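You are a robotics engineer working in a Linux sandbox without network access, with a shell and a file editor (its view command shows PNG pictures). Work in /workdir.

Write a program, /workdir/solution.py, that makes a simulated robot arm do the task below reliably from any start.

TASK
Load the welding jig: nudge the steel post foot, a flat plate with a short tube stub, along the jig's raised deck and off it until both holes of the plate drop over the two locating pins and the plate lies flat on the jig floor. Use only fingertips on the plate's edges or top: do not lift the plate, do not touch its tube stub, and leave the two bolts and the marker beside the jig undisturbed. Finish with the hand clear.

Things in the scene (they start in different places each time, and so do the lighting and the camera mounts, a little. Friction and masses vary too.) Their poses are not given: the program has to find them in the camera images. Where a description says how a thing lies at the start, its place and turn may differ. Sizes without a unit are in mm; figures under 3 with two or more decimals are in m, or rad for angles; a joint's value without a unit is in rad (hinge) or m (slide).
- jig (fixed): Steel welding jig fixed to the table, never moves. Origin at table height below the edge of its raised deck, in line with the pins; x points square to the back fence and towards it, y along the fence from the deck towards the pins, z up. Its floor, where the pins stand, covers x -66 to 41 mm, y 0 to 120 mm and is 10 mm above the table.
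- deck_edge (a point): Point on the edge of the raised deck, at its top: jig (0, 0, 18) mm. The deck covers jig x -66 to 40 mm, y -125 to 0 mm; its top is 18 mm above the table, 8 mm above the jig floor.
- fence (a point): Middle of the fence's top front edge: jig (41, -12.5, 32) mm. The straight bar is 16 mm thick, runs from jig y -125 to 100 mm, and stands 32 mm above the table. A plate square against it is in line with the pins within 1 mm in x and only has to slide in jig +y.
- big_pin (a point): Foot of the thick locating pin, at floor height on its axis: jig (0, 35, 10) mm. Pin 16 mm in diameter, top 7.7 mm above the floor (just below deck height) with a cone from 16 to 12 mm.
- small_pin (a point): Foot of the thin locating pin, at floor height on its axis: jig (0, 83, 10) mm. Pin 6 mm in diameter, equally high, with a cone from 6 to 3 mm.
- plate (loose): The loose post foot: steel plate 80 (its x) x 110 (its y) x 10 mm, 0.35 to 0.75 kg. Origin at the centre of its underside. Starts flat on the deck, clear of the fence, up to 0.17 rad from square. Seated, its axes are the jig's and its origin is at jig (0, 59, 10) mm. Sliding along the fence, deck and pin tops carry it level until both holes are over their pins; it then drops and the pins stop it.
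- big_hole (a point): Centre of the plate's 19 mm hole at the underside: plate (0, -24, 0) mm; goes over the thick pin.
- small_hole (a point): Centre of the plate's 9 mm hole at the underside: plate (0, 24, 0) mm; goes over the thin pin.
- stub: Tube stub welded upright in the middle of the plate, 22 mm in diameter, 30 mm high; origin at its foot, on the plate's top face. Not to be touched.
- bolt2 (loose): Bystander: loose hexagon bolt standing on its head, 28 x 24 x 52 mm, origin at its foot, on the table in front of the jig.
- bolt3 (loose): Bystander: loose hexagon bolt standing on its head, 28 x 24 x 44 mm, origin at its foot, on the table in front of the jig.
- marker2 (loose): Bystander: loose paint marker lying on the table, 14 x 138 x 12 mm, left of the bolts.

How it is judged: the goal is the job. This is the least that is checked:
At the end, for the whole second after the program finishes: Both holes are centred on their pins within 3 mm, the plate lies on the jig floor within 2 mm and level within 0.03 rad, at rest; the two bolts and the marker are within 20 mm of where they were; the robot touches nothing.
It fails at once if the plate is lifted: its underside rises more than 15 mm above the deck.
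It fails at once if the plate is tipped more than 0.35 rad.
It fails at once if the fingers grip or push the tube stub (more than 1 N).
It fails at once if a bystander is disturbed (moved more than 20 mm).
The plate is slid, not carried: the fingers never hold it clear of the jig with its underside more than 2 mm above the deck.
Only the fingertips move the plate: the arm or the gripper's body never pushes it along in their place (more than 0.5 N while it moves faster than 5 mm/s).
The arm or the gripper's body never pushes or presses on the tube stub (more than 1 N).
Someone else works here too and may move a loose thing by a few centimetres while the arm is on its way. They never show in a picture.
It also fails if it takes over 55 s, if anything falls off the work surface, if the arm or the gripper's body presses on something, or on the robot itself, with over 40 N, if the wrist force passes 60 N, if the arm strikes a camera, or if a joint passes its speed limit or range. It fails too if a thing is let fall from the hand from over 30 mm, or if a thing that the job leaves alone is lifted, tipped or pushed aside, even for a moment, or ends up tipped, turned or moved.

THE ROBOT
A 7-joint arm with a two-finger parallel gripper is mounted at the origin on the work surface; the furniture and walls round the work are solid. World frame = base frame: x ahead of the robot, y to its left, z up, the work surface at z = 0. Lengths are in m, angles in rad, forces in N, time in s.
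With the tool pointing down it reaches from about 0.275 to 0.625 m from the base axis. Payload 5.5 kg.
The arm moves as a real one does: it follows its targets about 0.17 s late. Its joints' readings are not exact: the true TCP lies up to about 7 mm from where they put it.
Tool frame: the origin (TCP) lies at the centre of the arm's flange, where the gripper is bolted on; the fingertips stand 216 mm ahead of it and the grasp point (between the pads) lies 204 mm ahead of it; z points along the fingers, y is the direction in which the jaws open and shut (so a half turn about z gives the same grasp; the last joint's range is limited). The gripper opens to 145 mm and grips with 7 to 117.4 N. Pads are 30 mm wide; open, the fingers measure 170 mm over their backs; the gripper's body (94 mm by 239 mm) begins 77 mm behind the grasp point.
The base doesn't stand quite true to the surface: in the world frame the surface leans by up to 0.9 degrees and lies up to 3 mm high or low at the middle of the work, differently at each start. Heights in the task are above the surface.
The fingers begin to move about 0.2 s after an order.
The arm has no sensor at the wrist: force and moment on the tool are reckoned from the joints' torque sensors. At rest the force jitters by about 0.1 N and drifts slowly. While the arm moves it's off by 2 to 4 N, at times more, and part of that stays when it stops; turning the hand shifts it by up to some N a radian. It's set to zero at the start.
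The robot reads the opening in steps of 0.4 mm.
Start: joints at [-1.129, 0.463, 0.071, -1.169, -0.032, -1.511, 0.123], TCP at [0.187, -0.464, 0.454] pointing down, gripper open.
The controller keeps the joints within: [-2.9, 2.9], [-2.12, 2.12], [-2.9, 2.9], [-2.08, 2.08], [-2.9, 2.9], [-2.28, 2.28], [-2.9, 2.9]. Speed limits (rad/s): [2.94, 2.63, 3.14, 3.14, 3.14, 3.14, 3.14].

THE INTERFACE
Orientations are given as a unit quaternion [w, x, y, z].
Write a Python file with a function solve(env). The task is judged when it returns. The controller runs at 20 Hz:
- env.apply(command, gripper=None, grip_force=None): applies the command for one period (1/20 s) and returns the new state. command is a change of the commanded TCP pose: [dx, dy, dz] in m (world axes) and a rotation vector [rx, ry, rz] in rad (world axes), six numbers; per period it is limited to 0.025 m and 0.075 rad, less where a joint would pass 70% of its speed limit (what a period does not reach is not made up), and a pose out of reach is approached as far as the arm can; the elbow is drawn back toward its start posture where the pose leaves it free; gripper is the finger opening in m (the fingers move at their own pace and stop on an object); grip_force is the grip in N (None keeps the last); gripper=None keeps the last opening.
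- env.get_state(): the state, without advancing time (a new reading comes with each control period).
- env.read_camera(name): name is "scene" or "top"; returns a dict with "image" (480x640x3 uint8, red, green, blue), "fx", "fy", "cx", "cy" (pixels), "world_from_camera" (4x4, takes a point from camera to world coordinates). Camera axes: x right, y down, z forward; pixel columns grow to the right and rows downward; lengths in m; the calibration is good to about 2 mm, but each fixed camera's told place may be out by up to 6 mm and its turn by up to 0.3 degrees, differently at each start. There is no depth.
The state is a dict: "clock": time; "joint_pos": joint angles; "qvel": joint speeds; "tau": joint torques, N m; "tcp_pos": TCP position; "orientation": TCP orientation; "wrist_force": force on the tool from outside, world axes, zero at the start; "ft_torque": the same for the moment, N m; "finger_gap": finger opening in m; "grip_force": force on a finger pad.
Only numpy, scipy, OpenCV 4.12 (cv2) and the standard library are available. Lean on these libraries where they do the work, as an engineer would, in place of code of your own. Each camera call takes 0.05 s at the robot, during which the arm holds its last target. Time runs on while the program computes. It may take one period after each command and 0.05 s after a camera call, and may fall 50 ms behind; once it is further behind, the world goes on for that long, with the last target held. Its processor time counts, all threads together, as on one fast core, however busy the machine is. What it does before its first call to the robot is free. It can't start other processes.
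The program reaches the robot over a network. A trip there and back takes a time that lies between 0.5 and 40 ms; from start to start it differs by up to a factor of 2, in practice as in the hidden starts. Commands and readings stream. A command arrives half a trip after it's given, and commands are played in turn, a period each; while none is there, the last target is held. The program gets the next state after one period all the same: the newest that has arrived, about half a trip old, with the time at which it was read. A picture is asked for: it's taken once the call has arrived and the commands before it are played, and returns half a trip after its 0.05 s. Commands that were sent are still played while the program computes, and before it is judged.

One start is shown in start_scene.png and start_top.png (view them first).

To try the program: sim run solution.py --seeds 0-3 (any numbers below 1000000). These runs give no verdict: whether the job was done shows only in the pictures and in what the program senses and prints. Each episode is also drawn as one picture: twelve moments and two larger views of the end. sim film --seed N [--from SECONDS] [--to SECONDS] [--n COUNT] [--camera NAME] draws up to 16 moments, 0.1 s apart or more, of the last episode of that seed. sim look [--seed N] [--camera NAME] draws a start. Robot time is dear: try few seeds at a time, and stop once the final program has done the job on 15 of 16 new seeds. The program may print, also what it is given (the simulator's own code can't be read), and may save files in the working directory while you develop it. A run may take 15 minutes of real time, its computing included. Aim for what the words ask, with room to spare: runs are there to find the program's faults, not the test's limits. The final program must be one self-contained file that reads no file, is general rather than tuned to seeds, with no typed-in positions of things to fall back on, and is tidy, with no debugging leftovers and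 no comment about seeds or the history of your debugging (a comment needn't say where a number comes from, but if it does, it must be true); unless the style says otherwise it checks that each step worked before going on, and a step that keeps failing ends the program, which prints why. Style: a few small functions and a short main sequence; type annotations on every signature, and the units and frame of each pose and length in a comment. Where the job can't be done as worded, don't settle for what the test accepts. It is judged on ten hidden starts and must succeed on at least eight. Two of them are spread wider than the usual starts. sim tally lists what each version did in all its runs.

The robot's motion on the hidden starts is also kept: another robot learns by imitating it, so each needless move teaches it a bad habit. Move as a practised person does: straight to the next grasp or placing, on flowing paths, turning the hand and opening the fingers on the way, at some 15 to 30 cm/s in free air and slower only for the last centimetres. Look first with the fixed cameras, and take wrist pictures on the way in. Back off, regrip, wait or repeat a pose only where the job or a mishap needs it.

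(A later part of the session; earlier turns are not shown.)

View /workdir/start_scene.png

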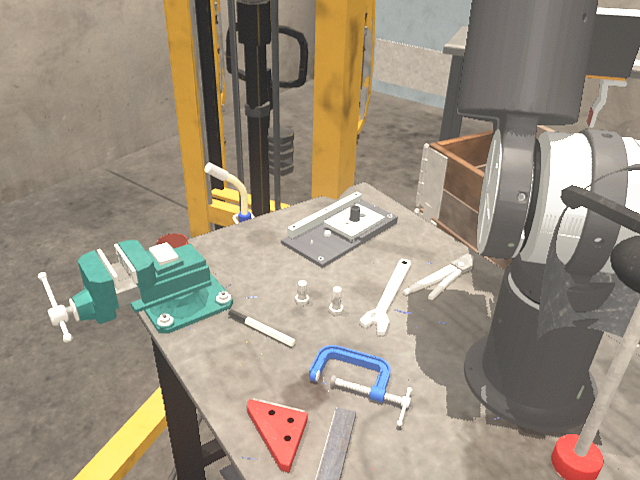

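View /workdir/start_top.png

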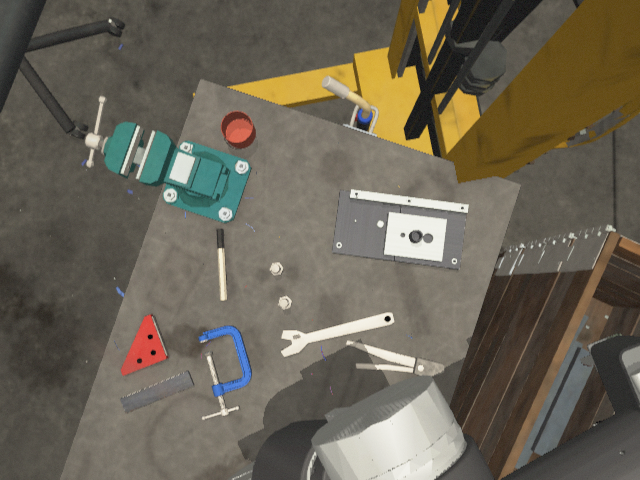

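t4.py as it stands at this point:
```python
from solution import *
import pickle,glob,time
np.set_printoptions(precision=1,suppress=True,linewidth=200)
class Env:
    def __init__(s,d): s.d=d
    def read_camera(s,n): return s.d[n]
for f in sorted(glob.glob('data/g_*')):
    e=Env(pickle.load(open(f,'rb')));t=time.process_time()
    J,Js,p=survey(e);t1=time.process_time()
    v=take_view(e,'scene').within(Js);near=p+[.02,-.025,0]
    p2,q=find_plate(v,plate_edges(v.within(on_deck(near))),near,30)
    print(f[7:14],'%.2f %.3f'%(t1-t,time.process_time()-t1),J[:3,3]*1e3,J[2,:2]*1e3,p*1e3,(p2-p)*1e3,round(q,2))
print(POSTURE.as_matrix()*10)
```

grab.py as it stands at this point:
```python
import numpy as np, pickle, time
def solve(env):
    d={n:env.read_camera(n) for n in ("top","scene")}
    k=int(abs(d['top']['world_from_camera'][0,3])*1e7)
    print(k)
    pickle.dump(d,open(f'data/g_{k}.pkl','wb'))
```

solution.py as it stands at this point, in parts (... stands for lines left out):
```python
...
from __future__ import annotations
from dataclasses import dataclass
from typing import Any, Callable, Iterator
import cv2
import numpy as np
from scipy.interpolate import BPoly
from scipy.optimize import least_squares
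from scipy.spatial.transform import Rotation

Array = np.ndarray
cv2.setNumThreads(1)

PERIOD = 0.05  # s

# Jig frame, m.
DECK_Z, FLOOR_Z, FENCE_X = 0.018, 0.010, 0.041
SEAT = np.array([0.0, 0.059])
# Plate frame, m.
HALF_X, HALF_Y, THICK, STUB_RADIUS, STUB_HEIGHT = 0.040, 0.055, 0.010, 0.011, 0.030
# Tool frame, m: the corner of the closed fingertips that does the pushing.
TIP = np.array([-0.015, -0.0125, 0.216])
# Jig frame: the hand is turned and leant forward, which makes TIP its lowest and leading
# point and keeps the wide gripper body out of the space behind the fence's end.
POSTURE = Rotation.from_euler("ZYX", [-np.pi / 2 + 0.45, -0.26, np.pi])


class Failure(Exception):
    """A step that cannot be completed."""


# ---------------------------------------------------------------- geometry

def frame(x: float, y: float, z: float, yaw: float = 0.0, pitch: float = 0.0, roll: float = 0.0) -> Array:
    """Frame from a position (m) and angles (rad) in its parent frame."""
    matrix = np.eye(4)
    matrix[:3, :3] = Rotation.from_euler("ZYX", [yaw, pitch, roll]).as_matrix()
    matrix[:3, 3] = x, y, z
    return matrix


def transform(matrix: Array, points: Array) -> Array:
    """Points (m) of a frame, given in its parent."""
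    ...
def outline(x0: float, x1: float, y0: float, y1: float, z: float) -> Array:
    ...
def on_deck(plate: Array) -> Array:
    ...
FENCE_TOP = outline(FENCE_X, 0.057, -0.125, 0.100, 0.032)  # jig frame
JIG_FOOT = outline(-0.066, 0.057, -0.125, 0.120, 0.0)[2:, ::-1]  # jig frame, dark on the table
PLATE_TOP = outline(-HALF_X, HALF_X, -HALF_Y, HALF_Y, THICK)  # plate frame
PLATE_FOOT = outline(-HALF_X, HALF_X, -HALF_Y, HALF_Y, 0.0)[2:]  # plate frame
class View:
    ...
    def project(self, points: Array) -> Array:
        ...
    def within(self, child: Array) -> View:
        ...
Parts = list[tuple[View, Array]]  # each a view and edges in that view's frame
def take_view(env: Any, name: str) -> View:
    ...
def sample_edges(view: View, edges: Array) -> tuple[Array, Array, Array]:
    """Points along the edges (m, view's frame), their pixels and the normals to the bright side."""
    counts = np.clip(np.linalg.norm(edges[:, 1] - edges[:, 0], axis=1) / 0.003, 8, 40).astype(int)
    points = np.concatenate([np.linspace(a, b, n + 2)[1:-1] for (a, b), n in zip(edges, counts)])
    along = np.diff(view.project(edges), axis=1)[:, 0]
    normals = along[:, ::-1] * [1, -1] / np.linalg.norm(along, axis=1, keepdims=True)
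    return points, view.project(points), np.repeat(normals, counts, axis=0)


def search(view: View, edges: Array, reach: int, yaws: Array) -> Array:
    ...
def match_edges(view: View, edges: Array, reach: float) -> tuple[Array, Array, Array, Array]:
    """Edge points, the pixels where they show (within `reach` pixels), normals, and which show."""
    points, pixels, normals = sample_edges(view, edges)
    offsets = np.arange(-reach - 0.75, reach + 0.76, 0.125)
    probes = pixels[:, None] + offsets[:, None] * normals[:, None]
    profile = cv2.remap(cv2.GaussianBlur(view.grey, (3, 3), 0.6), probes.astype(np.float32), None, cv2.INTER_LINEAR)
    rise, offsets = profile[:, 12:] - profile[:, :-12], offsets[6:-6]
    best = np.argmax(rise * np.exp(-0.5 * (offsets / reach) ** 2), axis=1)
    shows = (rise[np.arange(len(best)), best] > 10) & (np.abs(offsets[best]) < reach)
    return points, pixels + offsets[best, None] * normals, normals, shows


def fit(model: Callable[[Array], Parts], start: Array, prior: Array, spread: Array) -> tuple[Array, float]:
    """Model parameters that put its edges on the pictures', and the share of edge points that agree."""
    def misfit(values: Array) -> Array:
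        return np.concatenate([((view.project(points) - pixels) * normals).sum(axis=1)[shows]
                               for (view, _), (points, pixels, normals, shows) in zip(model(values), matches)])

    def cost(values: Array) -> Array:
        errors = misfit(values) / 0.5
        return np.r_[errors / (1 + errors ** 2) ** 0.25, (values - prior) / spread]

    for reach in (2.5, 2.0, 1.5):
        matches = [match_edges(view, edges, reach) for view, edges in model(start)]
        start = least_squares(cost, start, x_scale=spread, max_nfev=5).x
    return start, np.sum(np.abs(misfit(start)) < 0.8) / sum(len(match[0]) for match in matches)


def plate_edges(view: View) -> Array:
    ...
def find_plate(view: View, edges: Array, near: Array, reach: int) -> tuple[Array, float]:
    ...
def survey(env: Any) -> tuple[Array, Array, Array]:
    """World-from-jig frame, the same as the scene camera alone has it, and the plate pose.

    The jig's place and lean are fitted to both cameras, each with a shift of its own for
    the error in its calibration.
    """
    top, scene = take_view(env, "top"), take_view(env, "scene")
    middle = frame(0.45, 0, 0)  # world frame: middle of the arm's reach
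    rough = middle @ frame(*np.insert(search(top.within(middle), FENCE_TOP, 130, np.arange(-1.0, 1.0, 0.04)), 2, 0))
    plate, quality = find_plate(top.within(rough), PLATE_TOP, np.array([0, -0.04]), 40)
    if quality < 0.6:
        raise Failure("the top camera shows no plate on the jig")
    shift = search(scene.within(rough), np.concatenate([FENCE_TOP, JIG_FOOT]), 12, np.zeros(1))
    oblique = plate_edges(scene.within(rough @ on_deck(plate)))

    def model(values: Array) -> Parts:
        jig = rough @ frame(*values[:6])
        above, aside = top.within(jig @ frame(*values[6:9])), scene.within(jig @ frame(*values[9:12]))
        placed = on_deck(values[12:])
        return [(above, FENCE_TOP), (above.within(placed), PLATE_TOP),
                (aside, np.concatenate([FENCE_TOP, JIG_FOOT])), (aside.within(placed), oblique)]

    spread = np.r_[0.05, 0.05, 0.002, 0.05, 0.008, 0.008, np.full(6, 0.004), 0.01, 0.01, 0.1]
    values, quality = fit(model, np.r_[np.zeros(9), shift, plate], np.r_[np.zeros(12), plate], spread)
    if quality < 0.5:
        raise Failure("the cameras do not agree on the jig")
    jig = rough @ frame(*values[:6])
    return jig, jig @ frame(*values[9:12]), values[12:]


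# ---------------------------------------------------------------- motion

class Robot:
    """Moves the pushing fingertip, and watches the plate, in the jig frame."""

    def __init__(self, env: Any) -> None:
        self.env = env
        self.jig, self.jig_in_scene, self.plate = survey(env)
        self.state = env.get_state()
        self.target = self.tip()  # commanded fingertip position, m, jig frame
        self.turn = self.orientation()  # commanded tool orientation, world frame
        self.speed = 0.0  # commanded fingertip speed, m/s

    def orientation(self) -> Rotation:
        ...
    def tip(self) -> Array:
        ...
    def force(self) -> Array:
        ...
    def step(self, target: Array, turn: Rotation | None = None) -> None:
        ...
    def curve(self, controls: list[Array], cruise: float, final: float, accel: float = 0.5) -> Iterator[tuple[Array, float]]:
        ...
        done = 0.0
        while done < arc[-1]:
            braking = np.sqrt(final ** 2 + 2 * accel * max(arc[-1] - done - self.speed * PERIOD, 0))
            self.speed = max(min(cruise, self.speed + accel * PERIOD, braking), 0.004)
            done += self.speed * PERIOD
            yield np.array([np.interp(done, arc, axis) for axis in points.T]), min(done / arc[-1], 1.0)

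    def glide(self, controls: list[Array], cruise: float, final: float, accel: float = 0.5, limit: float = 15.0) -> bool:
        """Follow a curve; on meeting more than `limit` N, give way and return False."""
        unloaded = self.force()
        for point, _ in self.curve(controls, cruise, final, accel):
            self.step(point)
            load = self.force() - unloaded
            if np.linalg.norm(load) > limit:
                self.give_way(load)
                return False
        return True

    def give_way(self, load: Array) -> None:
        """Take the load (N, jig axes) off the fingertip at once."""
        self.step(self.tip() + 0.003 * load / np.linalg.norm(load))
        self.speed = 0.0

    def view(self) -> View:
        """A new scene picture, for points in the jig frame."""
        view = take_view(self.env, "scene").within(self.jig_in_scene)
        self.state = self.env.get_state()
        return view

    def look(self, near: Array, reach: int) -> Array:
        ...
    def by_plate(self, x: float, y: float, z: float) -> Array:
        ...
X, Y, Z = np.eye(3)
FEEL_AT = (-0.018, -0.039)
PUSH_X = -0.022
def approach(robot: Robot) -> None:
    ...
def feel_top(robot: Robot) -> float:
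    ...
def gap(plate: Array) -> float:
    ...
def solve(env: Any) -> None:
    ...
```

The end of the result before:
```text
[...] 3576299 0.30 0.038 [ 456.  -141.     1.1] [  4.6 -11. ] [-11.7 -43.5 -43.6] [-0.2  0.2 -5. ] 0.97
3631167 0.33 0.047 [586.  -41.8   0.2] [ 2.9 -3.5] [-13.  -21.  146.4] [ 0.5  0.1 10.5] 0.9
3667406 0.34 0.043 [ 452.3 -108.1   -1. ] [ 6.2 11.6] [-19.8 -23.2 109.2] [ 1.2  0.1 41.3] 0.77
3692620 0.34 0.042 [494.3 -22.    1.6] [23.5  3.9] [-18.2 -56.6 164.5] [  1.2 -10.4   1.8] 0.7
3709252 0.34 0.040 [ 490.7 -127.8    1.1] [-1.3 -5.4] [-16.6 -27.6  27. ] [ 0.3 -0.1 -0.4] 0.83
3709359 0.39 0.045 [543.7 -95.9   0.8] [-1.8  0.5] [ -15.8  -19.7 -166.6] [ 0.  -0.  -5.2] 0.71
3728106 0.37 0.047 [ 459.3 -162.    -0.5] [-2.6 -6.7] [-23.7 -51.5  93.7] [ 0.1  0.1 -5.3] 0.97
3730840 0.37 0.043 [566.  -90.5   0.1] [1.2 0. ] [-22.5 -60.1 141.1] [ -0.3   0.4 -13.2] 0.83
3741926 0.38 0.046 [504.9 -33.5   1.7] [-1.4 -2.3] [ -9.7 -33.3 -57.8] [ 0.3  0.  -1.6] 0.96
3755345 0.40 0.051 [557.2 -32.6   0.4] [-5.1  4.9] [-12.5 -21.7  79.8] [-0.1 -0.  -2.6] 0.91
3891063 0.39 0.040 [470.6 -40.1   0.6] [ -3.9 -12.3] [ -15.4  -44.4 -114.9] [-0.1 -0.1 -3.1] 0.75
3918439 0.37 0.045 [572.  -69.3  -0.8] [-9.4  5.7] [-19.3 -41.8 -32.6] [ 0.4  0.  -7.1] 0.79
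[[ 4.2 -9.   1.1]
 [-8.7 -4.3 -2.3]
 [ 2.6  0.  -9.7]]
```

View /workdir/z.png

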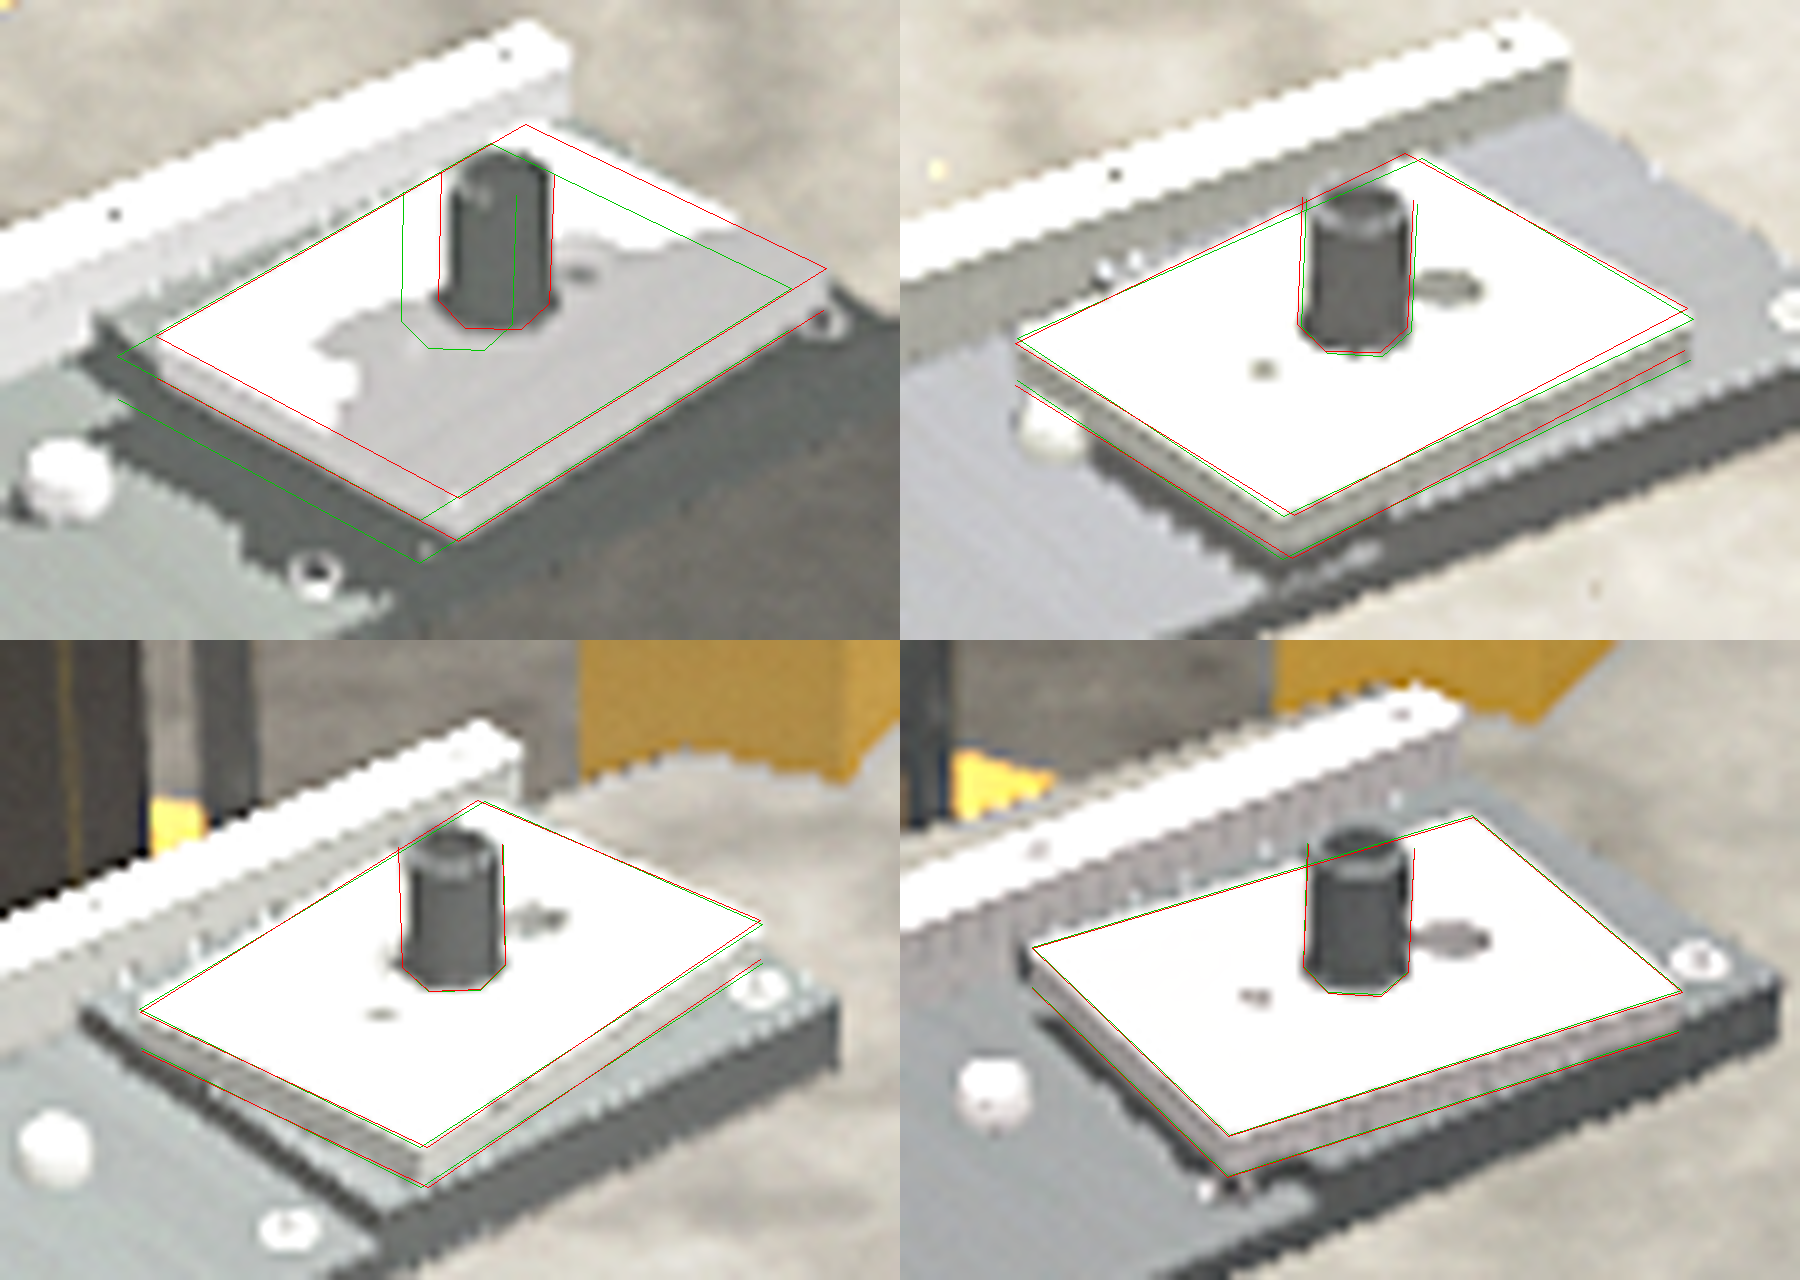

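```bash
cd /workdir; python3 - <<'E'
s=open('/workdir/solution.py').read()
s=s.replace("""    shift = search(scene.within(rough), np.concatenate([FENCE_TOP, JIG_FOOT]), 12, np.zeros(1))
    oblique = plate_edges(scene.within(rough @ on_deck(plate)))
""","""    oblique = plate_edges(scene.within(rough @ on_deck(plate)))
    everything = np.concatenate([FENCE_TOP, JIG_FOOT, transform(on_deck(plate), oblique)])
    shift = search(scene.within(rough), everything, 12, np.zeros(1))
""")
s=s.replace("""    shows = (rise[np.arange(len(best)), best] > 10) & (np.abs(offsets[best]) < reach)
    return points, pixels + offsets[best, None] * normals, normals, shows""","""    weights = np.clip((rise[np.arange(len(best)), best] - 8) / 50, 0, 1) * (np.abs(offsets[best]) < reach)
    return points, pixels + offsets[best, None] * normals, normals, weights""")
s=s.replace("normals, and which show.","normals and weights.")
s=s.replace(""".sum(axis=1)[shows]
                               for (view, _), (points, pixels, normals, shows) in""",""".sum(axis=1)
                               for (view, _), (points, pixels, normals, _) in""")
s=s.replace("np.r_[errors / (1 + errors ** 2) ** 0.25,","np.r_[weights * errors / (1 + errors ** 2) ** 0.25,")
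s=s.replace("""        start = least_squares(""","""        weights = np.concatenate([match[3] for match in matches])
        start = least_squares(""")
s=s.replace("np.sum(np.abs(misfit(start)) < 0.8) / sum(len(match[0]) for match in matches)","np.mean((np.abs(misfit(start)) < 0.8) & (weights > 0))")
s=s.replace("/ 0.003, 8, 40)","/ 0.003, 12, 40)")
open('/workdir/solution.py','w').write(s)
E
export OPENBLAS_NUM_THREADS=1; python3 t4.py; cat > t6.py <<'E'
from solution import *
import pickle
class Env:
    def __init__(s,d): s.d=d
    def read_camera(s,n): return s.d[n]
I=[]
for k in (3511553,3692620,3559109):
    d=pickle.load(open(f'data/g_{k}.pkl','rb'));e=Env(d)
    J,Js,p=survey(e);row=[]
    for n,j in (('top',J),('scene',Js)):
        v=take_view(e,n).within(j)
        if n=='top': v=v.within(np.linalg.inv(Js)@J)
        S=6;o=np.round(v.project(np.r_[0,0,.018])).astype(int)-[75,50]
        im=cv2.resize(d[n]['image'][o[1]:o[1]+100,o[0]:o[0]+150,::-1],None,fx=S,fy=S,interpolation=cv2.INTER_CUBIC)
        for a,b in (v.project(np.concatenate([FENCE_TOP,JIG_FOOT,transform(on_deck(p),PLATE_TOP)]))-o+.5)*S-.5: cv2.line(im,tuple(np.round(a).astype(int)),tuple(np.round(b).astype(int)),(0,0,255),1)
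        row.append(im)
    I.append(np.hstack(row))
cv2.imwrite('z.png',np.vstack(I))
E
python3 t6.py
```

View /workdir/z.png

```text
3424684 0.34 0.042 [566.9 -95.    1.5] [15.1 -9.9] [ -18.8  -50.6 -133.6] [ -0.2   0.2 -21.7] 0.78
3482427 0.39 0.043 [ 429.  -153.3   -0.9] [ 4.  -4.8] [-12.9 -50.6  75.8] [ 0.   0.2 -9.1] 0.97
3511553 0.37 0.042 [ 459.6 -121.6    1. ] [ 4.7 -6.7] [-14.9 -24.7 -95.5] [ 0.  -0.1 -2.1] 0.88
3519530 0.36 0.041 [547.6 -85.5  -0.8] [10.6  3.8] [ -23.   -44.  -158.3] [-0.4  0.  -1.2] 0.82
3522101 0.35 0.039 [ 494.8 -137.7    0.6] [ 9.7 -3.9] [-14.9 -58.7 120.8] [-0.   0.3 -1.6] 0.75
3559109 0.33 0.038 [543.1 -92.8   0. ] [19.4  0.3] [ -22.7  -41.6 -118.4] [-0.3  0.2 -5.6] 0.92
3574249 0.34 0.048 [594.2 -66.6  -1.3] [-0.9  3.3] [-14.8 -59.5 170.6] [ 0.  -0.  25.8] 0.73
3575653 0.37 0.042 [465.7 -50.2  -1.1] [-3.9 12.6] [ -15.7  -29.4 -156.2] [-0.2  0.   0.2] 0.96
3576299 0.39 0.047 [ 455.6 -140.3    1. ] [ 0.4 -9.2] [-11.8 -43.6 -44.6] [-0.5  0.3 -6.5] 0.97
3631167 0.37 0.043 [586.4 -41.7  -0.2] [ 4.1 -1.8] [-13.3 -21.2 143. ] [ 0.3  0.  -1.1] 0.85
3667406 0.38 0.044 [ 453.4 -109.3   -1.6] [ 3.7 11.5] [-19.8 -23.4 108.6] [-0.   0.1 -2.3] 0.79
3692620 0.38 0.042 [491.1 -24.4   2. ] [17.3 -7.4] [-18.2 -56.6 162.7] [-0.1  0.1 -5.5] 0.77
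3709252 0.33 0.045 [ 491.2 -127.9    0.8] [-1.3 -6.5] [-16.8 -27.9  28.4] [ 0.2 -0.2 -0.8] 0.86
3709359 0.35 0.044 [543.4 -95.1   0.8] [ 2.4 -0.2] [ -15.9  -19.8 -165.3] [-0.1 -0.  -2.4] 0.74
3728106 0.35 0.041 [ 459.1 -161.5   -0.4] [-2.9 -6. ] [-23.7 -51.7  94.7] [ 0.1  0.  -6.9] 0.97
3730840 0.34 0.041 [565.2 -89.3   0.3] [-0.3  0.4] [-22.5 -60.3 142.6] [ -0.1   0.2 -11.3] 0.85
3741926 0.36 0.048 [504.9 -33.2   1.4] [-1.  -0.4] [-10.  -33.3 -58.7] [-0.1  0.1 -6.1] 0.96
3755345 0.40 0.048 [556.8 -32.1   0.4] [-3.5  6. ] [-12.6 -21.7  78.5] [-0.2 -0.1 -2.8] 0.94
3891063 0.39 0.046 [470.5 -40.    0.5] [ -6.2 -12. ] [ -15.4  -44.3 -114.2] [-0.  -0.2 -1.9] 0.76
3918439 0.39 0.045 [572.9 -70.   -1.2] [-8.6  4.2] [-19.4 -42.  -32.2] [ 0.3  0.  -6.7] 0.83
[[ 4.2 -9.   1.1]
 [-8.7 -4.3 -2.3]
 [ 2.6  0.  -9.7]]
```

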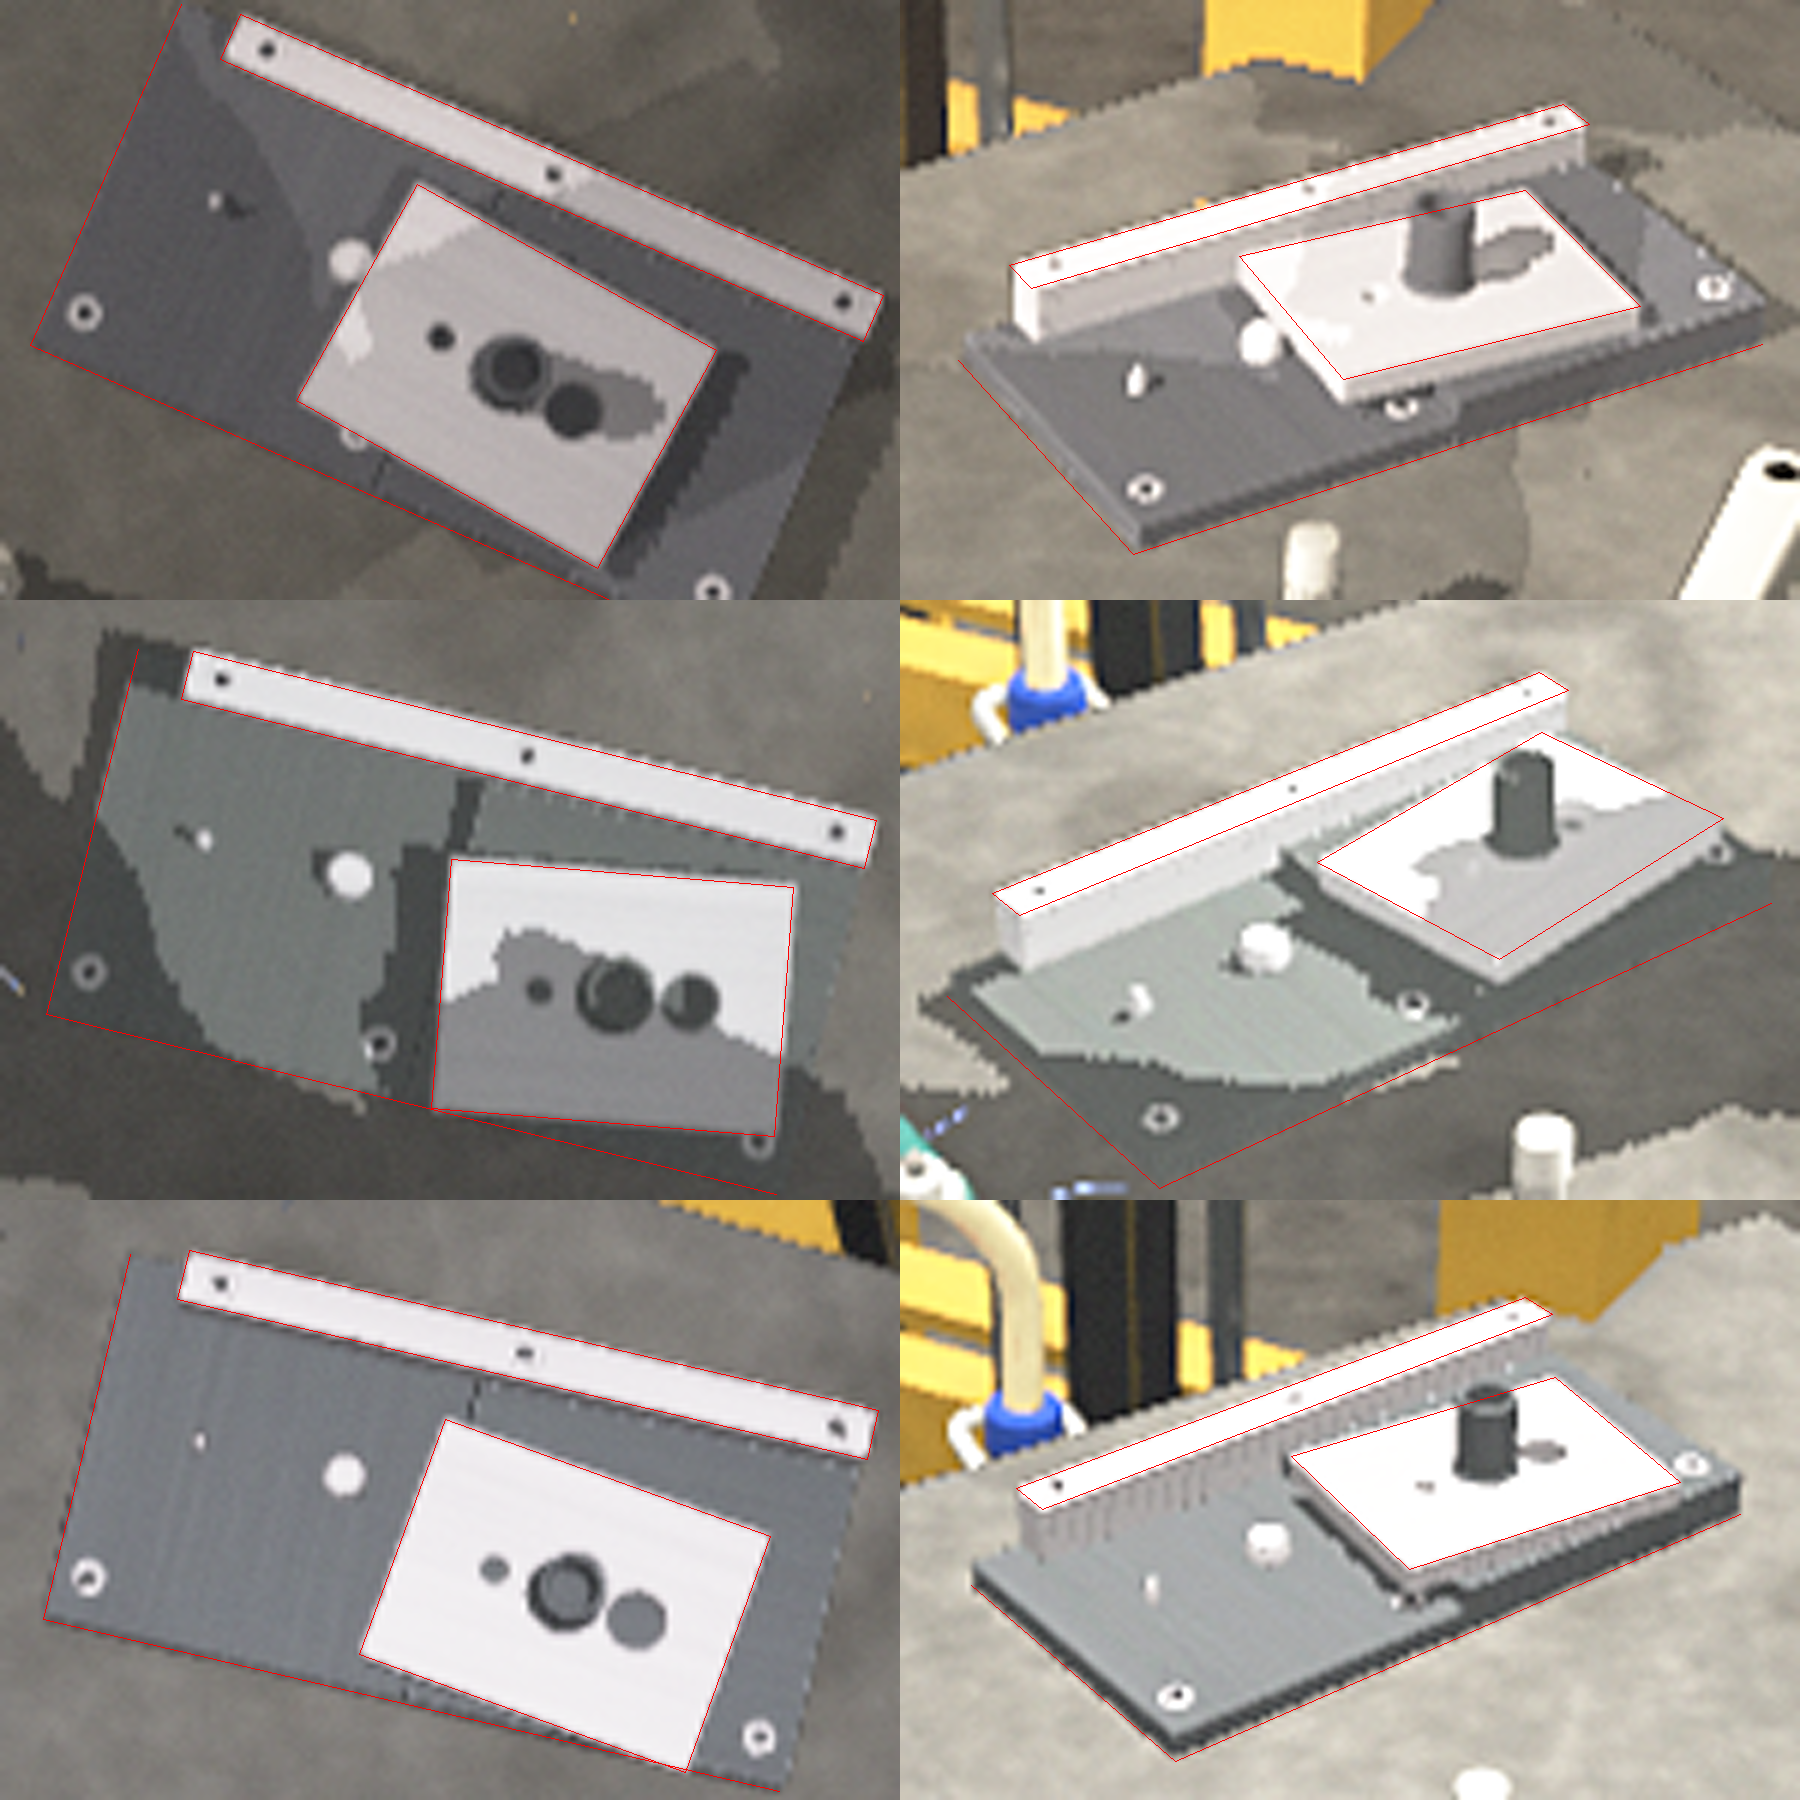

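```bash
cd /workdir; python3 - <<'E'
s=open('/workdir/solution.py').read()
s=s[:s.index("    def view(self) -> View:")]+'''    def look(self, near: Array, reach: int, height: float = DECK_Z) -> Array:
        """Pose of the plate at a height (m, jig frame), within `reach` pixels of the pose `near`."""
        for _ in range(ATTEMPTS):
            view = take_view(self.env, "scene").within(self.jig_in_scene @ frame(0, 0, height - DECK_Z))
            self.state = self.env.get_state()
            plate, quality = find_plate(view, plate_edges(view.within(on_deck(near))), near, reach)
            print("look", round(self.state["clock"], 2), np.round(plate * 1e3, 1), round(quality, 2), "tip", np.round(1e3 * transform(np.linalg.inv(on_deck(plate)), self.tip()), 1), np.round(self.force(), 1))  # DEV
            if quality > 0.45:
                return plate
            reach += 10
        raise Failure("the scene camera has lost the plate")


# ---------------------------------------------------------------- the job

def on_plate(plate: Array, point: Array, height: float) -> Array:
    """Jig-frame position (m) of a plate-frame (x, y), at a height above the table."""
    return np.r_[transform(on_deck(plate), np.r_[point, 0])[:2], height]


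def approach(robot: Robot, plate: Array) -> None:
    """Swing in from the open side of the jig to above the stub's height, turning the hand on the way."""
    hover = on_plate(plate, FEEL_AT, PLATE_Z + STUB_HEIGHT + 0.012)
    entry = np.r_[hover[:2] - [0.12, 0], robot.target[2]]
    start = robot.turn
    swing = (Rotation.from_matrix(robot.jig[:3, :3]) * POSTURE * start.inv()).as_rotvec()
    for point, share in robot.curve([entry, hover + 0.05 * UP - 0.02 * ACROSS, hover], 0.28, 0.06):
        share = min(share / 0.8, 1.0)
        robot.step(point, Rotation.from_rotvec(swing * share ** 2 * (3 - 2 * share)) * start)


def feel_top(robot: Robot, plate: Array) -> float | None:
    """Height (m, jig frame, as the arm reads it) at which the fingertip meets the plate's top."""
    above = on_plate(plate, FEEL_AT, PLATE_Z + 0.008)
    over = np.r_[above[:2], robot.target[2]]
    if not robot.glide([over, over, above], 0.08, FEEL_SPEED, 0.2):
        return None
    forces = [robot.force()[2]]
    while robot.target[2] > PLATE_Z - 0.010:
        robot.step(robot.target - FEEL_SPEED * PERIOD * UP)
        if robot.force()[2] - np.median(forces[-8:]) > TOUCH_FORCE:
            height = robot.tip()[2]
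            robot.give_way(UP)
            print("top error", round((height - PLATE_Z) * 1e3, 1))  # DEV
            return height
        forces.append(robot.force()[2])
    return None


def engage(robot: Robot, plate: Array, height: float) -> Array | None:
    """Step down behind the plate and start it moving; its new pose, or None if it stayed put."""
    heading = -PUSH_AT / np.linalg.norm(PUSH_AT)  # through the plate's centre, so that it does not spin
    behind = on_plate(plate, PUSH_AT - 0.016 * heading, height)
    over = np.r_[behind[:2], max(robot.target[2], height + 0.012)]
    if not (robot.glide([np.r_[robot.target[:2], over[2]], over, over, behind], 0.08, 0.02, 0.3)
            and robot.glide([on_plate(plate, PUSH_AT + 0.018 * heading, height)], PUSH_SPEED, PUSH_SPEED)):
        return None
    pushed = robot.look(plate + [0, 0.01, 0], 10)
    return pushed if pushed[1] - plate[1] > 0.002 else None


def push_home(robot: Robot, plate: Array) -> None:
    """Steer the plate to the fence and along it to the pins; stops early if it snags or slips away.

    The fingertip carries the rear edge to the fence by friction and, being off centre,
    swings the front in too. No leg is long enough for a slipped finger to reach the stub.
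    """
    while True:
        rear_corner = on_plate(plate, np.array([HALF_X, -HALF_Y]), 0)
        left = np.array([FENCE_X - rear_corner[0], SEAT[1] - plate[1]]) - (robot.target - robot.tip())[:2]
        legs = max(int(np.ceil(left[1] / 0.028)), 1)
        run = max(left[1] / legs, 0.001)
        leg = np.array([min(max(left[0], 0) + 0.0015, 0.8 * run), run, 0])
        if not robot.glide([robot.target + leg], PUSH_SPEED, PUSH_SPEED if legs > 1 else 0.0, 0.08) or legs == 1:
            return
        before, plate = plate, robot.look(plate + leg, 6)
        if plate[1] - before[1] < run / 2:
            return


def withdraw(robot: Robot) -> None:
    """Let the arm catch up with its target, then take the fingers back and up, above the stub."""
    for _ in range(3):
        robot.step(robot.target)
    clear = np.r_[robot.target[:2] - [0, 0.02], PLATE_Z + STUB_HEIGHT + 0.03]
    for point, _ in robot.curve([robot.target - 0.01 * ALONG + 0.01 * UP, clear], 0.18, 0.0):
        robot.step(point)


def seated(robot: Robot) -> bool:
    """Whether the plate shows where it would if it lay on the jig floor round the pins."""
    plate = robot.look(np.r_[SEAT, 0], 35, FLOOR_Z)
    return bool(np.linalg.norm(plate[:2] - SEAT) < 0.0035 and abs(plate[2]) < 0.06)


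def load_jig(env: Any) -> None:
    """The main sequence; each pass after the first follows a mishap."""
    jig, jig_in_scene, plate = survey(env)
    robot = Robot(env, jig, jig_in_scene)
    print(np.round(robot.jig[:3, 3], 3), np.round(plate * 1e3, 1))  # DEV
    approach(robot, plate)
    for _ in range(ATTEMPTS):
        aimed = robot.look(plate, 30)
        top = feel_top(robot, aimed)
        plate = robot.look(aimed, 30)
        if top is not None and np.linalg.norm(plate[:2] - aimed[:2]) < 0.008:
            pushed = engage(robot, plate, top - PUSH_DEPTH)
            if pushed is not None:
                push_home(robot, pushed)
                plate = pushed
        withdraw(robot)
        if seated(robot):
            return
    raise Failure(f"the plate is not on the pins after {ATTEMPTS} attempts")


def solve(env: Any) -> None:
    """Load the jig, or print why not."""
    try:
        load_jig(env)
        print("The plate is seated on the pins.")
    except Failure as failure:
        print(f"Stopped: {failure}.")
'''
s=s.replace('''    def __init__(self, env: Any) -> None:
        self.env = env
        self.jig, self.jig_in_scene, self.plate = survey(env)
''','''    def __init__(self, env: Any, jig: Array, jig_in_scene: Array) -> None:
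        self.env = env
        self.jig, self.jig_in_scene = jig, jig_in_scene  # world-from-jig frames
''')
a=s.index("PERIOD = 0.05");b=s.index("class Failure")
s=s[:a]+'''PERIOD = 0.05  # s
ATTEMPTS = 3
FEEL_SPEED, PUSH_SPEED = 0.007, 0.04  # m/s
TOUCH_FORCE, SNAG_FORCE = 5.0, 15.0  # N

# Jig frame, m.
ACROSS, ALONG, UP = np.eye(3)
FLOOR_Z, DECK_Z, PLATE_Z, FENCE_X = 0.010, 0.018, 0.028, 0.041  # PLATE_Z: its top, when on the deck
SEAT = np.array([0.0, 0.059])

# Plate frame, m.
HALF_X, HALF_Y, THICK, STUB_RADIUS, STUB_HEIGHT = 0.040, 0.055, 0.010, 0.011, 0.030
FEEL_AT = np.array([-0.018, -0.039])  # on the top, between the rear edge and the stub
PUSH_AT = np.array([-0.020, -HALF_Y])  # on the rear edge, on the side away from the fence
PUSH_DEPTH = 0.006  # of the fingertip below the top: the plate drops out from under it

# Tool frame, m: the corner of the closed fingertips that does the pushing.
TIP = np.array([-0.012, -0.008, 0.216])
# Tool orientation in the jig frame: turned and leant forward, which makes TIP the lowest and
# leading point and keeps the wide gripper body out of the space behind the fence's end.
POSTURE = Rotation.from_euler("ZYX", [-np.pi / 2 + 0.45, -0.26, np.pi])


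'''+s[b:]
s=s.replace(", accel: float = 0.5, limit: float = 15.0) -> bool:",", accel: float = 0.5) -> bool:").replace("on meeting more than `limit` N, give way","if the hand snags, give way").replace("> limit:","> SNAG_FORCE:")
a=s.index("    middle = frame(0.45");b=s.index("    plate, quality = find_plate(top")
s=s[:a]+'''    rough = frame(0.45, 0, 0)  # world frame: the middle of the arm's reach
    for reach, yaws in ((130, np.arange(-1.0, 1.0, 0.05)), (25, np.linspace(-0.03, 0.03, 7))):
        x, y, yaw = search(top.within(rough), FENCE_TOP, reach, yaws)
        rough = rough @ frame(x, y, 0, yaw)
'''+s[b:]
open('/workdir/solution.py','w').write(s)
E
cat > t7.py <<'E'
from solution import *
import pickle
c=pickle.load(open('data/g_3667406.pkl','rb'))['top'];I=[]
for i in range(10,58):
    c['image']=cv2.imread(f'data/look_{i}.png')[:,:,::-1]
    class E: read_camera=lambda s,n:c
    top=take_view(E(),'top');rough=frame(.45,0,0)
    for reach, yaws in ((130, np.arange(-1.0, 1.0, 0.05)), (25, np.linspace(-0.03, 0.03, 7))):
        x, y, yaw = search(top.within(rough), FENCE_TOP, reach, yaws);rough = rough @ frame(x, y, 0, yaw)
    p,q=find_plate(top.within(rough), PLATE_TOP, np.array([0, -0.04]), 40)
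    w=match_edges(top.within(rough),FENCE_TOP,2.5)[3]
    print(i,(p*1e3).round(),round(q,2),w[:12].mean().round(1),w[52:64].mean().round(1),end=' | ' if i%3 else '\n')
E
OPENBLAS_NUM_THREADS=1 python3 t7.py; echo; cat solution.py devwrap.py > dev.py; sim run dev.py --seeds 2,16,20,35,52
```

```text
10 [-15. -57. 113.] 1.0 1.0 0.0 | 11 [ -22.  -22. -123.] 0.98 1.0 1.0 | 12 [ -17.  -53. -131.] 1.0 1.0 0.0
13 [ -23.  -20. -169.] 1.0 1.0 1.0 | 14 [-16. -37.  75.] 1.0 1.0 1.0 | 15 [-16. -55. -48.] 0.99 1.0 1.0
16 [-14. -58. 126.] 1.0 1.0 1.0 | 17 [-21. -43.  42.] 1.0 1.0 1.0 | 18 [ -9. -32.  30.] 0.98 0.0 1.0
19 [-18. -31.   7.] 0.98 1.0 0.0 | 20 [-18. -56. 156.] 0.99 1.0 1.0 | 21 [ -13.  -14. -133.] 0.88 0.0 1.0
22 [-16. -19. 113.] 1.0 1.0 1.0 | 23 [-14. -22. -90.] 0.95 0.7 1.0 | 24 [ -16.  -36. -136.] 1.0 1.0 0.9
25 [-23. -53.  96.] 0.98 1.0 0.7 | 26 [ -11.  -37. -112.] 1.0 0.9 1.0 | 27 [  -8.  -24. -101.] 0.99 0.0 1.0
28 [-23. -46. 152.] 1.0 1.0 1.0 | 29 [-21. -57. -46.] 0.98 1.0 1.0 | 30 [ -12.  -24. -136.] 1.0 1.0 1.0
31 [ -12.  -59. -104.] 1.0 1.0 0.8 | 32 [-13. -17.  54.] 0.98 1.0 1.0 | 33 [-14. -44.   4.] 1.0 0.9 1.0
34 [-17. -26. 136.] 1.0 1.0 1.0 | 35 [-22. -59. 134.] 1.0 1.0 1.0 | 36 [-13. -37. 120.] 0.99 1.0 1.0
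37 [ -18.  -42. -138.] 0.98 1.0 1.0 | 38 [-11. -57.  -7.] 1.0 1.0 1.0 | 39 [-15. -26. -87.] 0.97 1.0 1.0
40 [-14. -21. -55.] 0.98 1.0 1.0 | 41 [-11. -45.  33.] 1.0 1.0 1.0 | 42 [-22. -20. 107.] 1.0 1.0 0.9
43 [-14. -51. -72.] 1.0 1.0 1.0 | 44 [-21. -25. -49.] 0.99 1.0 0.9 | 45 [-16. -28.  32.] 1.0 0.9 1.0
46 [-10. -56.  90.] 1.0 1.0 1.0 | 47 [-10. -47. 109.] 1.0 1.0 0.9 | 48 [-13. -25.   7.] 0.95 1.0 0.8
49 [-13. -58. 163.] 1.0 1.0 1.0 | 50 [-19. -32.  12.] 1.0 1.0 0.9 | 51 [-12. -52.  82.] 1.0 1.0 1.0
52 [ -15.  -20. -157.] 0.98 1.0 1.0 | 53 [-22. -31.  66.] 1.0 1.0 1.0 | 54 [ -21.  -37. -132.] 1.0 0.0 1.0
55 [-17. -28. 149.] 0.98 1.0 1.0 | 56 [-14. -53. -49.] 1.0 1.0 0.0 | 57 [-17. -54.  86.] 1.0 1.0 0.9

seed 2: ran (11.67 s, 0.28 s of it while the program computed)
  peaks (forces smoothed over 0.04 s; joint_speed as a share of its limit): {'wrist_N': 18.26, 'joint_speed': 0.52}
  printed:
    key 3575653
    [ 0.466 -0.05  -0.001] [ -15.7  -29.4 -155.1]
    look 2.77 [ -16.1  -29.1 -165.9] 0.97 tip [-25.2 -41.4  60. ] [ 0.3 -0.1 -0.7]
    top error -1.0
    look 5.18 [ -15.9  -29.2 -151.1] 0.87 tip [-18.5 -39.    8.8] [-2.8 -1.4 13.4]
    look 6.85 [  -7.   -14.3 -150.7] 0.89 tip [-21.7 -59.1   3.7] [ 0.3 -2.  -0.1]
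    look 7.67 [ 0.2 13.6  6.4] 0.91 tip [-21.1 -58.2   3.6] [-1.  -2.8 -0.9]
    look 8.28 [ 0.3 33.7  1.6] 0.91 tip [-18.3 -58.    3.5] [-1.8 -3.9  1. ]
    look 10.3 [ -0.   59.5 -12.9] 0.95 tip [-14.9 -78.3  68.9] [ 0.8 -1.4 -0.8]
    The plate is seated on the pins.
seed 16: ran (11.87 s, 0.26 s of it while the program computed)
  peaks (forces smoothed over 0.04 s; joint_speed as a share of its limit): {'wrist_N': 16.81, 'joint_speed': 0.48}
  printed:
    key 3522101
    [ 0.495 -0.138  0.001] [-14.9 -58.7 120.8]
    look 2.47 [-14.2 -58.5 111.1] 0.78 tip [-25.4 -36.7  59.5] [-2.1 -1.3  1.2]
    top error 2.2
    look 4.45 [-14.3 -58.8 127.9] 0.71 tip [-18.1 -39.1  12.2] [-3.7 -3.7  8.7]
    look 6.12 [-11.9 -48.4 125.6] 0.76 tip [-18.7 -52.4   6.7] [-2.6 -2.3  0.8]
    look 6.9 [ -5.3 -21.5 126.8] 0.74 tip [-18.3 -52.4   6.8] [-1.5 -2.8  2.2]
    look 7.63 [ 0.2  1.7 28.2] 0.76 tip [-16.3 -52.1   6.8] [-1.2 -3.1  1.2]
    look 8.42 [ 1.5 29.1  4.9] 0.75 tip [-14.8 -52.2   6.8] [-4.  -3.1  0.3]
    look 10.49 [  1.1  60.2 -20.1] 0.72 tip [-11.2 -75.4  69.2] [-1.6  0.3  1.5]
    The plate is seated on the pins.
seed 20: ran (17.75 s, 0.32 s of it while the program computed)
  peaks (forces smoothed over 0.04 s; joint_speed as a share of its limit): {'wrist_N': 16.84, 'joint_speed': 0.48}
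  printed:
    key 3692620
    [ 0.491 -0.025  0.002] [-18.2 -56.7 163.3]
    look 2.78 [-18.7 -56.7 160.4] 0.9 tip [-24.6 -37.8  58.9] [ 1.   1.3 -1. ]
    top error -1.6
    look 5.31 [-19.  -56.5 153.2] 0.76 tip [-17.  -39.9   8.2] [-2.7  0.2 11.8]
    look 6.83 [ 33.3 -12.8   0.6] 0.37 tip [ -63.2 -111.3   68.6] [ 0.2  2.6 -0.6]
    look 6.91 [105.1 -85.5 -61.3] 0.32 tip [-132.6  -47.6   69.2] [ 0.3  1.8 -1.8]
    look 6.97 [ -9.5 -63.6 168.4] 0.89 tip [-30.8 -57.3  69.5] [-0.4  2.  -1.5]
    look 7.1 [-18.3 -56.4 171. ] 0.91 tip [-23.4 -65.9  69.9] [-0.3  1.  -1.3]
    top error -1.7
    look 10.18 [-18.7 -56.2 164.8] 0.76 tip [-17.2 -39.9   8.1] [-2.2  1.9  9.8]
    look 11.85 [-16.5 -48.1 164.2] 0.74 tip [-18.8 -50.1   2.8] [-0.2 -0.1 -0.2]
    look 12.63 [-10.8 -24.2 219. ] 0.7 tip [-17.5 -48.6   3.4] [-1.1  0.5 -0.1]
    look 13.41 [ -6.4   3.9 119.6] 0.75 tip [-14.5 -49.7   2.9] [-0.2  1.9  0.5]
    look 14.19 [-1.5 28.8 34.1] 0.73 tip [-12.6 -49.2   2.8] [ 0.7  0.8 -0.8]
    look 16.37 [ -0.5  60.4 -16.2] 0.89 tip [ -8.9 -70.7  68.8] [ 1.5  1.3 -1.9]
    The plate is seated on the pins.
seed 35: ran (24.5 s, 0.29 s of it while the program computed)
  peaks (forces smoothed over 0.04 s; joint_speed as a share of its limit): {'wrist_N': 15.01, 'joint_speed': 0.35}
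  printed:
    key 3730840
    [ 0.565 -0.089  0.   ] [-22.5 -60.2 143. ]
    look 2.77 [-22.4 -59.9 121.9] 0.63 tip [-22.9 -36.1  59.8] [-1.   1.5 -0. ]
    top error -2.3
    look 5.4 [-22.5 -59.9 130.4] 0.63 tip [-17.7 -39.4   7.7] [-3.6  1.3  6.5]
    look 7.08 [-21.  -52.9 140.8] 0.64 tip [-18.  -49.1   2.2] [-0.4  0.3  1.1]
    look 7.95 [-13.5 -24.7 251.3] 0.6 tip [-17.  -49.7   2.6] [-1.9  1.  -1.9]
    look 8.73 [-11.3   3.9 262.2] 0.58 tip [-16.1 -49.4   1.9] [-0.9  2.9 -1. ]
    look 9.52 [ -9.4  28.  216.3] 0.57 tip [-14.  -48.6   2.2] [-1.5 -0.7 -0.1]
    look 9.99 [ -8.9  41.7 193.9] 0.6 tip [-12.  -49.3   2.4] [-2.   1.5 -1.3]
    look 11.82 [  0.6  51.7 183.1] 0.58 tip [-21.6 -60.4  68.8] [-1.1  0.6  0.1]
    look 11.9 [  35.7 -121.4  394.2] 0.3 tip [1.000e-01 1.188e+02 6.930e+01] [-1.1  1.9  1.5]
    look 11.97 [  36.  -121.5  404.3] 0.32 tip [  1.1 119.   69.6] [-0.4  1.7  0.9]
    look 12.05 [ -8.4  59.6 185.4] 0.58 tip [-14.5 -69.9  69.9] [-0.   1.8  1.1]
    top error -2.1
    look 15.28 [ -8.2  59.6 168.8] 0.63 tip [-17.3 -39.9   7.6] [-2.3  3.8 14.9]
    look 16.86 [  0.6  49.3 179.8] 0.64 tip [-29.7 -53.   69. ] [-0.2  1.9 -0.2]
    look 16.93 [ -8.5  57.2 181. ] 0.66 tip [-22.4 -62.2  69.4] [-0.1  1.7 -0.2]
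    top error -1.8
    look 20.06 [ -8.4  57.2 184.3] 0.65 tip [-17.9 -39.7   7.9] [-2.6  5.5 12.7]
    look 21.73 [ -8.3  61.  183.7] 0.64 tip [-16.9 -49.    3.5] [ 0.3 -0.8  1.3]
    look 23.12 [ -6.3  64.6 211.3] 0.63 tip [-21.8 -63.6  69.1] [-0.1  2.  -0.5]
    Stopped: the plate is not on the pins after 3 attempts.
seed 52: ran (12.11 s, 0.32 s of it while the program computed)
  peaks (forces smoothed over 0.04 s; joint_speed as a share of its limit): {'wrist_N': 19.05, 'joint_speed': 0.49}
  printed:
    key 3709359
    [ 0.543 -0.095  0.001] [ -15.9  -19.9 -165.1]
    look 2.88 [ -16.   -19.9 -166.5] 0.88 tip [-25.4 -39.9  60.5] [ 0.9 -0.9 -1.1]
    top error -3.2
    look 5.66 [ -15.8  -19.8 -159.6] 0.77 tip [-17.7 -39.4   6.7] [-4.7 -2.5 11.4]
    look 7.33 [ -11.5  -12.8 -156.2] 0.77 tip [-17.7 -52.9   2.1] [ 0.4  0.5 -1.1]
    look 8.12 [ -0.9  14.3 -36.8] 0.86 tip [-17.7 -51.8   1.3] [ 0.  -0.6 -0.1]
    look 8.75 [ 1.2 35.3 -2.3] 0.81 tip [-16.6 -51.5   1.3] [-0.1 -0.8 -0.2]
    look 10.72 [  0.9  58.8 -15.5] 0.81 tip [-13.4 -71.4  68.8] [ 0.2 -0.5 -1.7]
    The plate is seated on the pins.
seed 2 drawn, picture: /workdir/pics/film_31_2.png
seed 16 drawn, picture: /workdir/pics/film_31_16.png
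seed 20 drawn, picture: /workdir/pics/film_31_20.png
seed 35 drawn, picture: /workdir/pics/film_31_35.png
seed 52 drawn, picture: /workdir/pics/film_31_52.png
5 run
```

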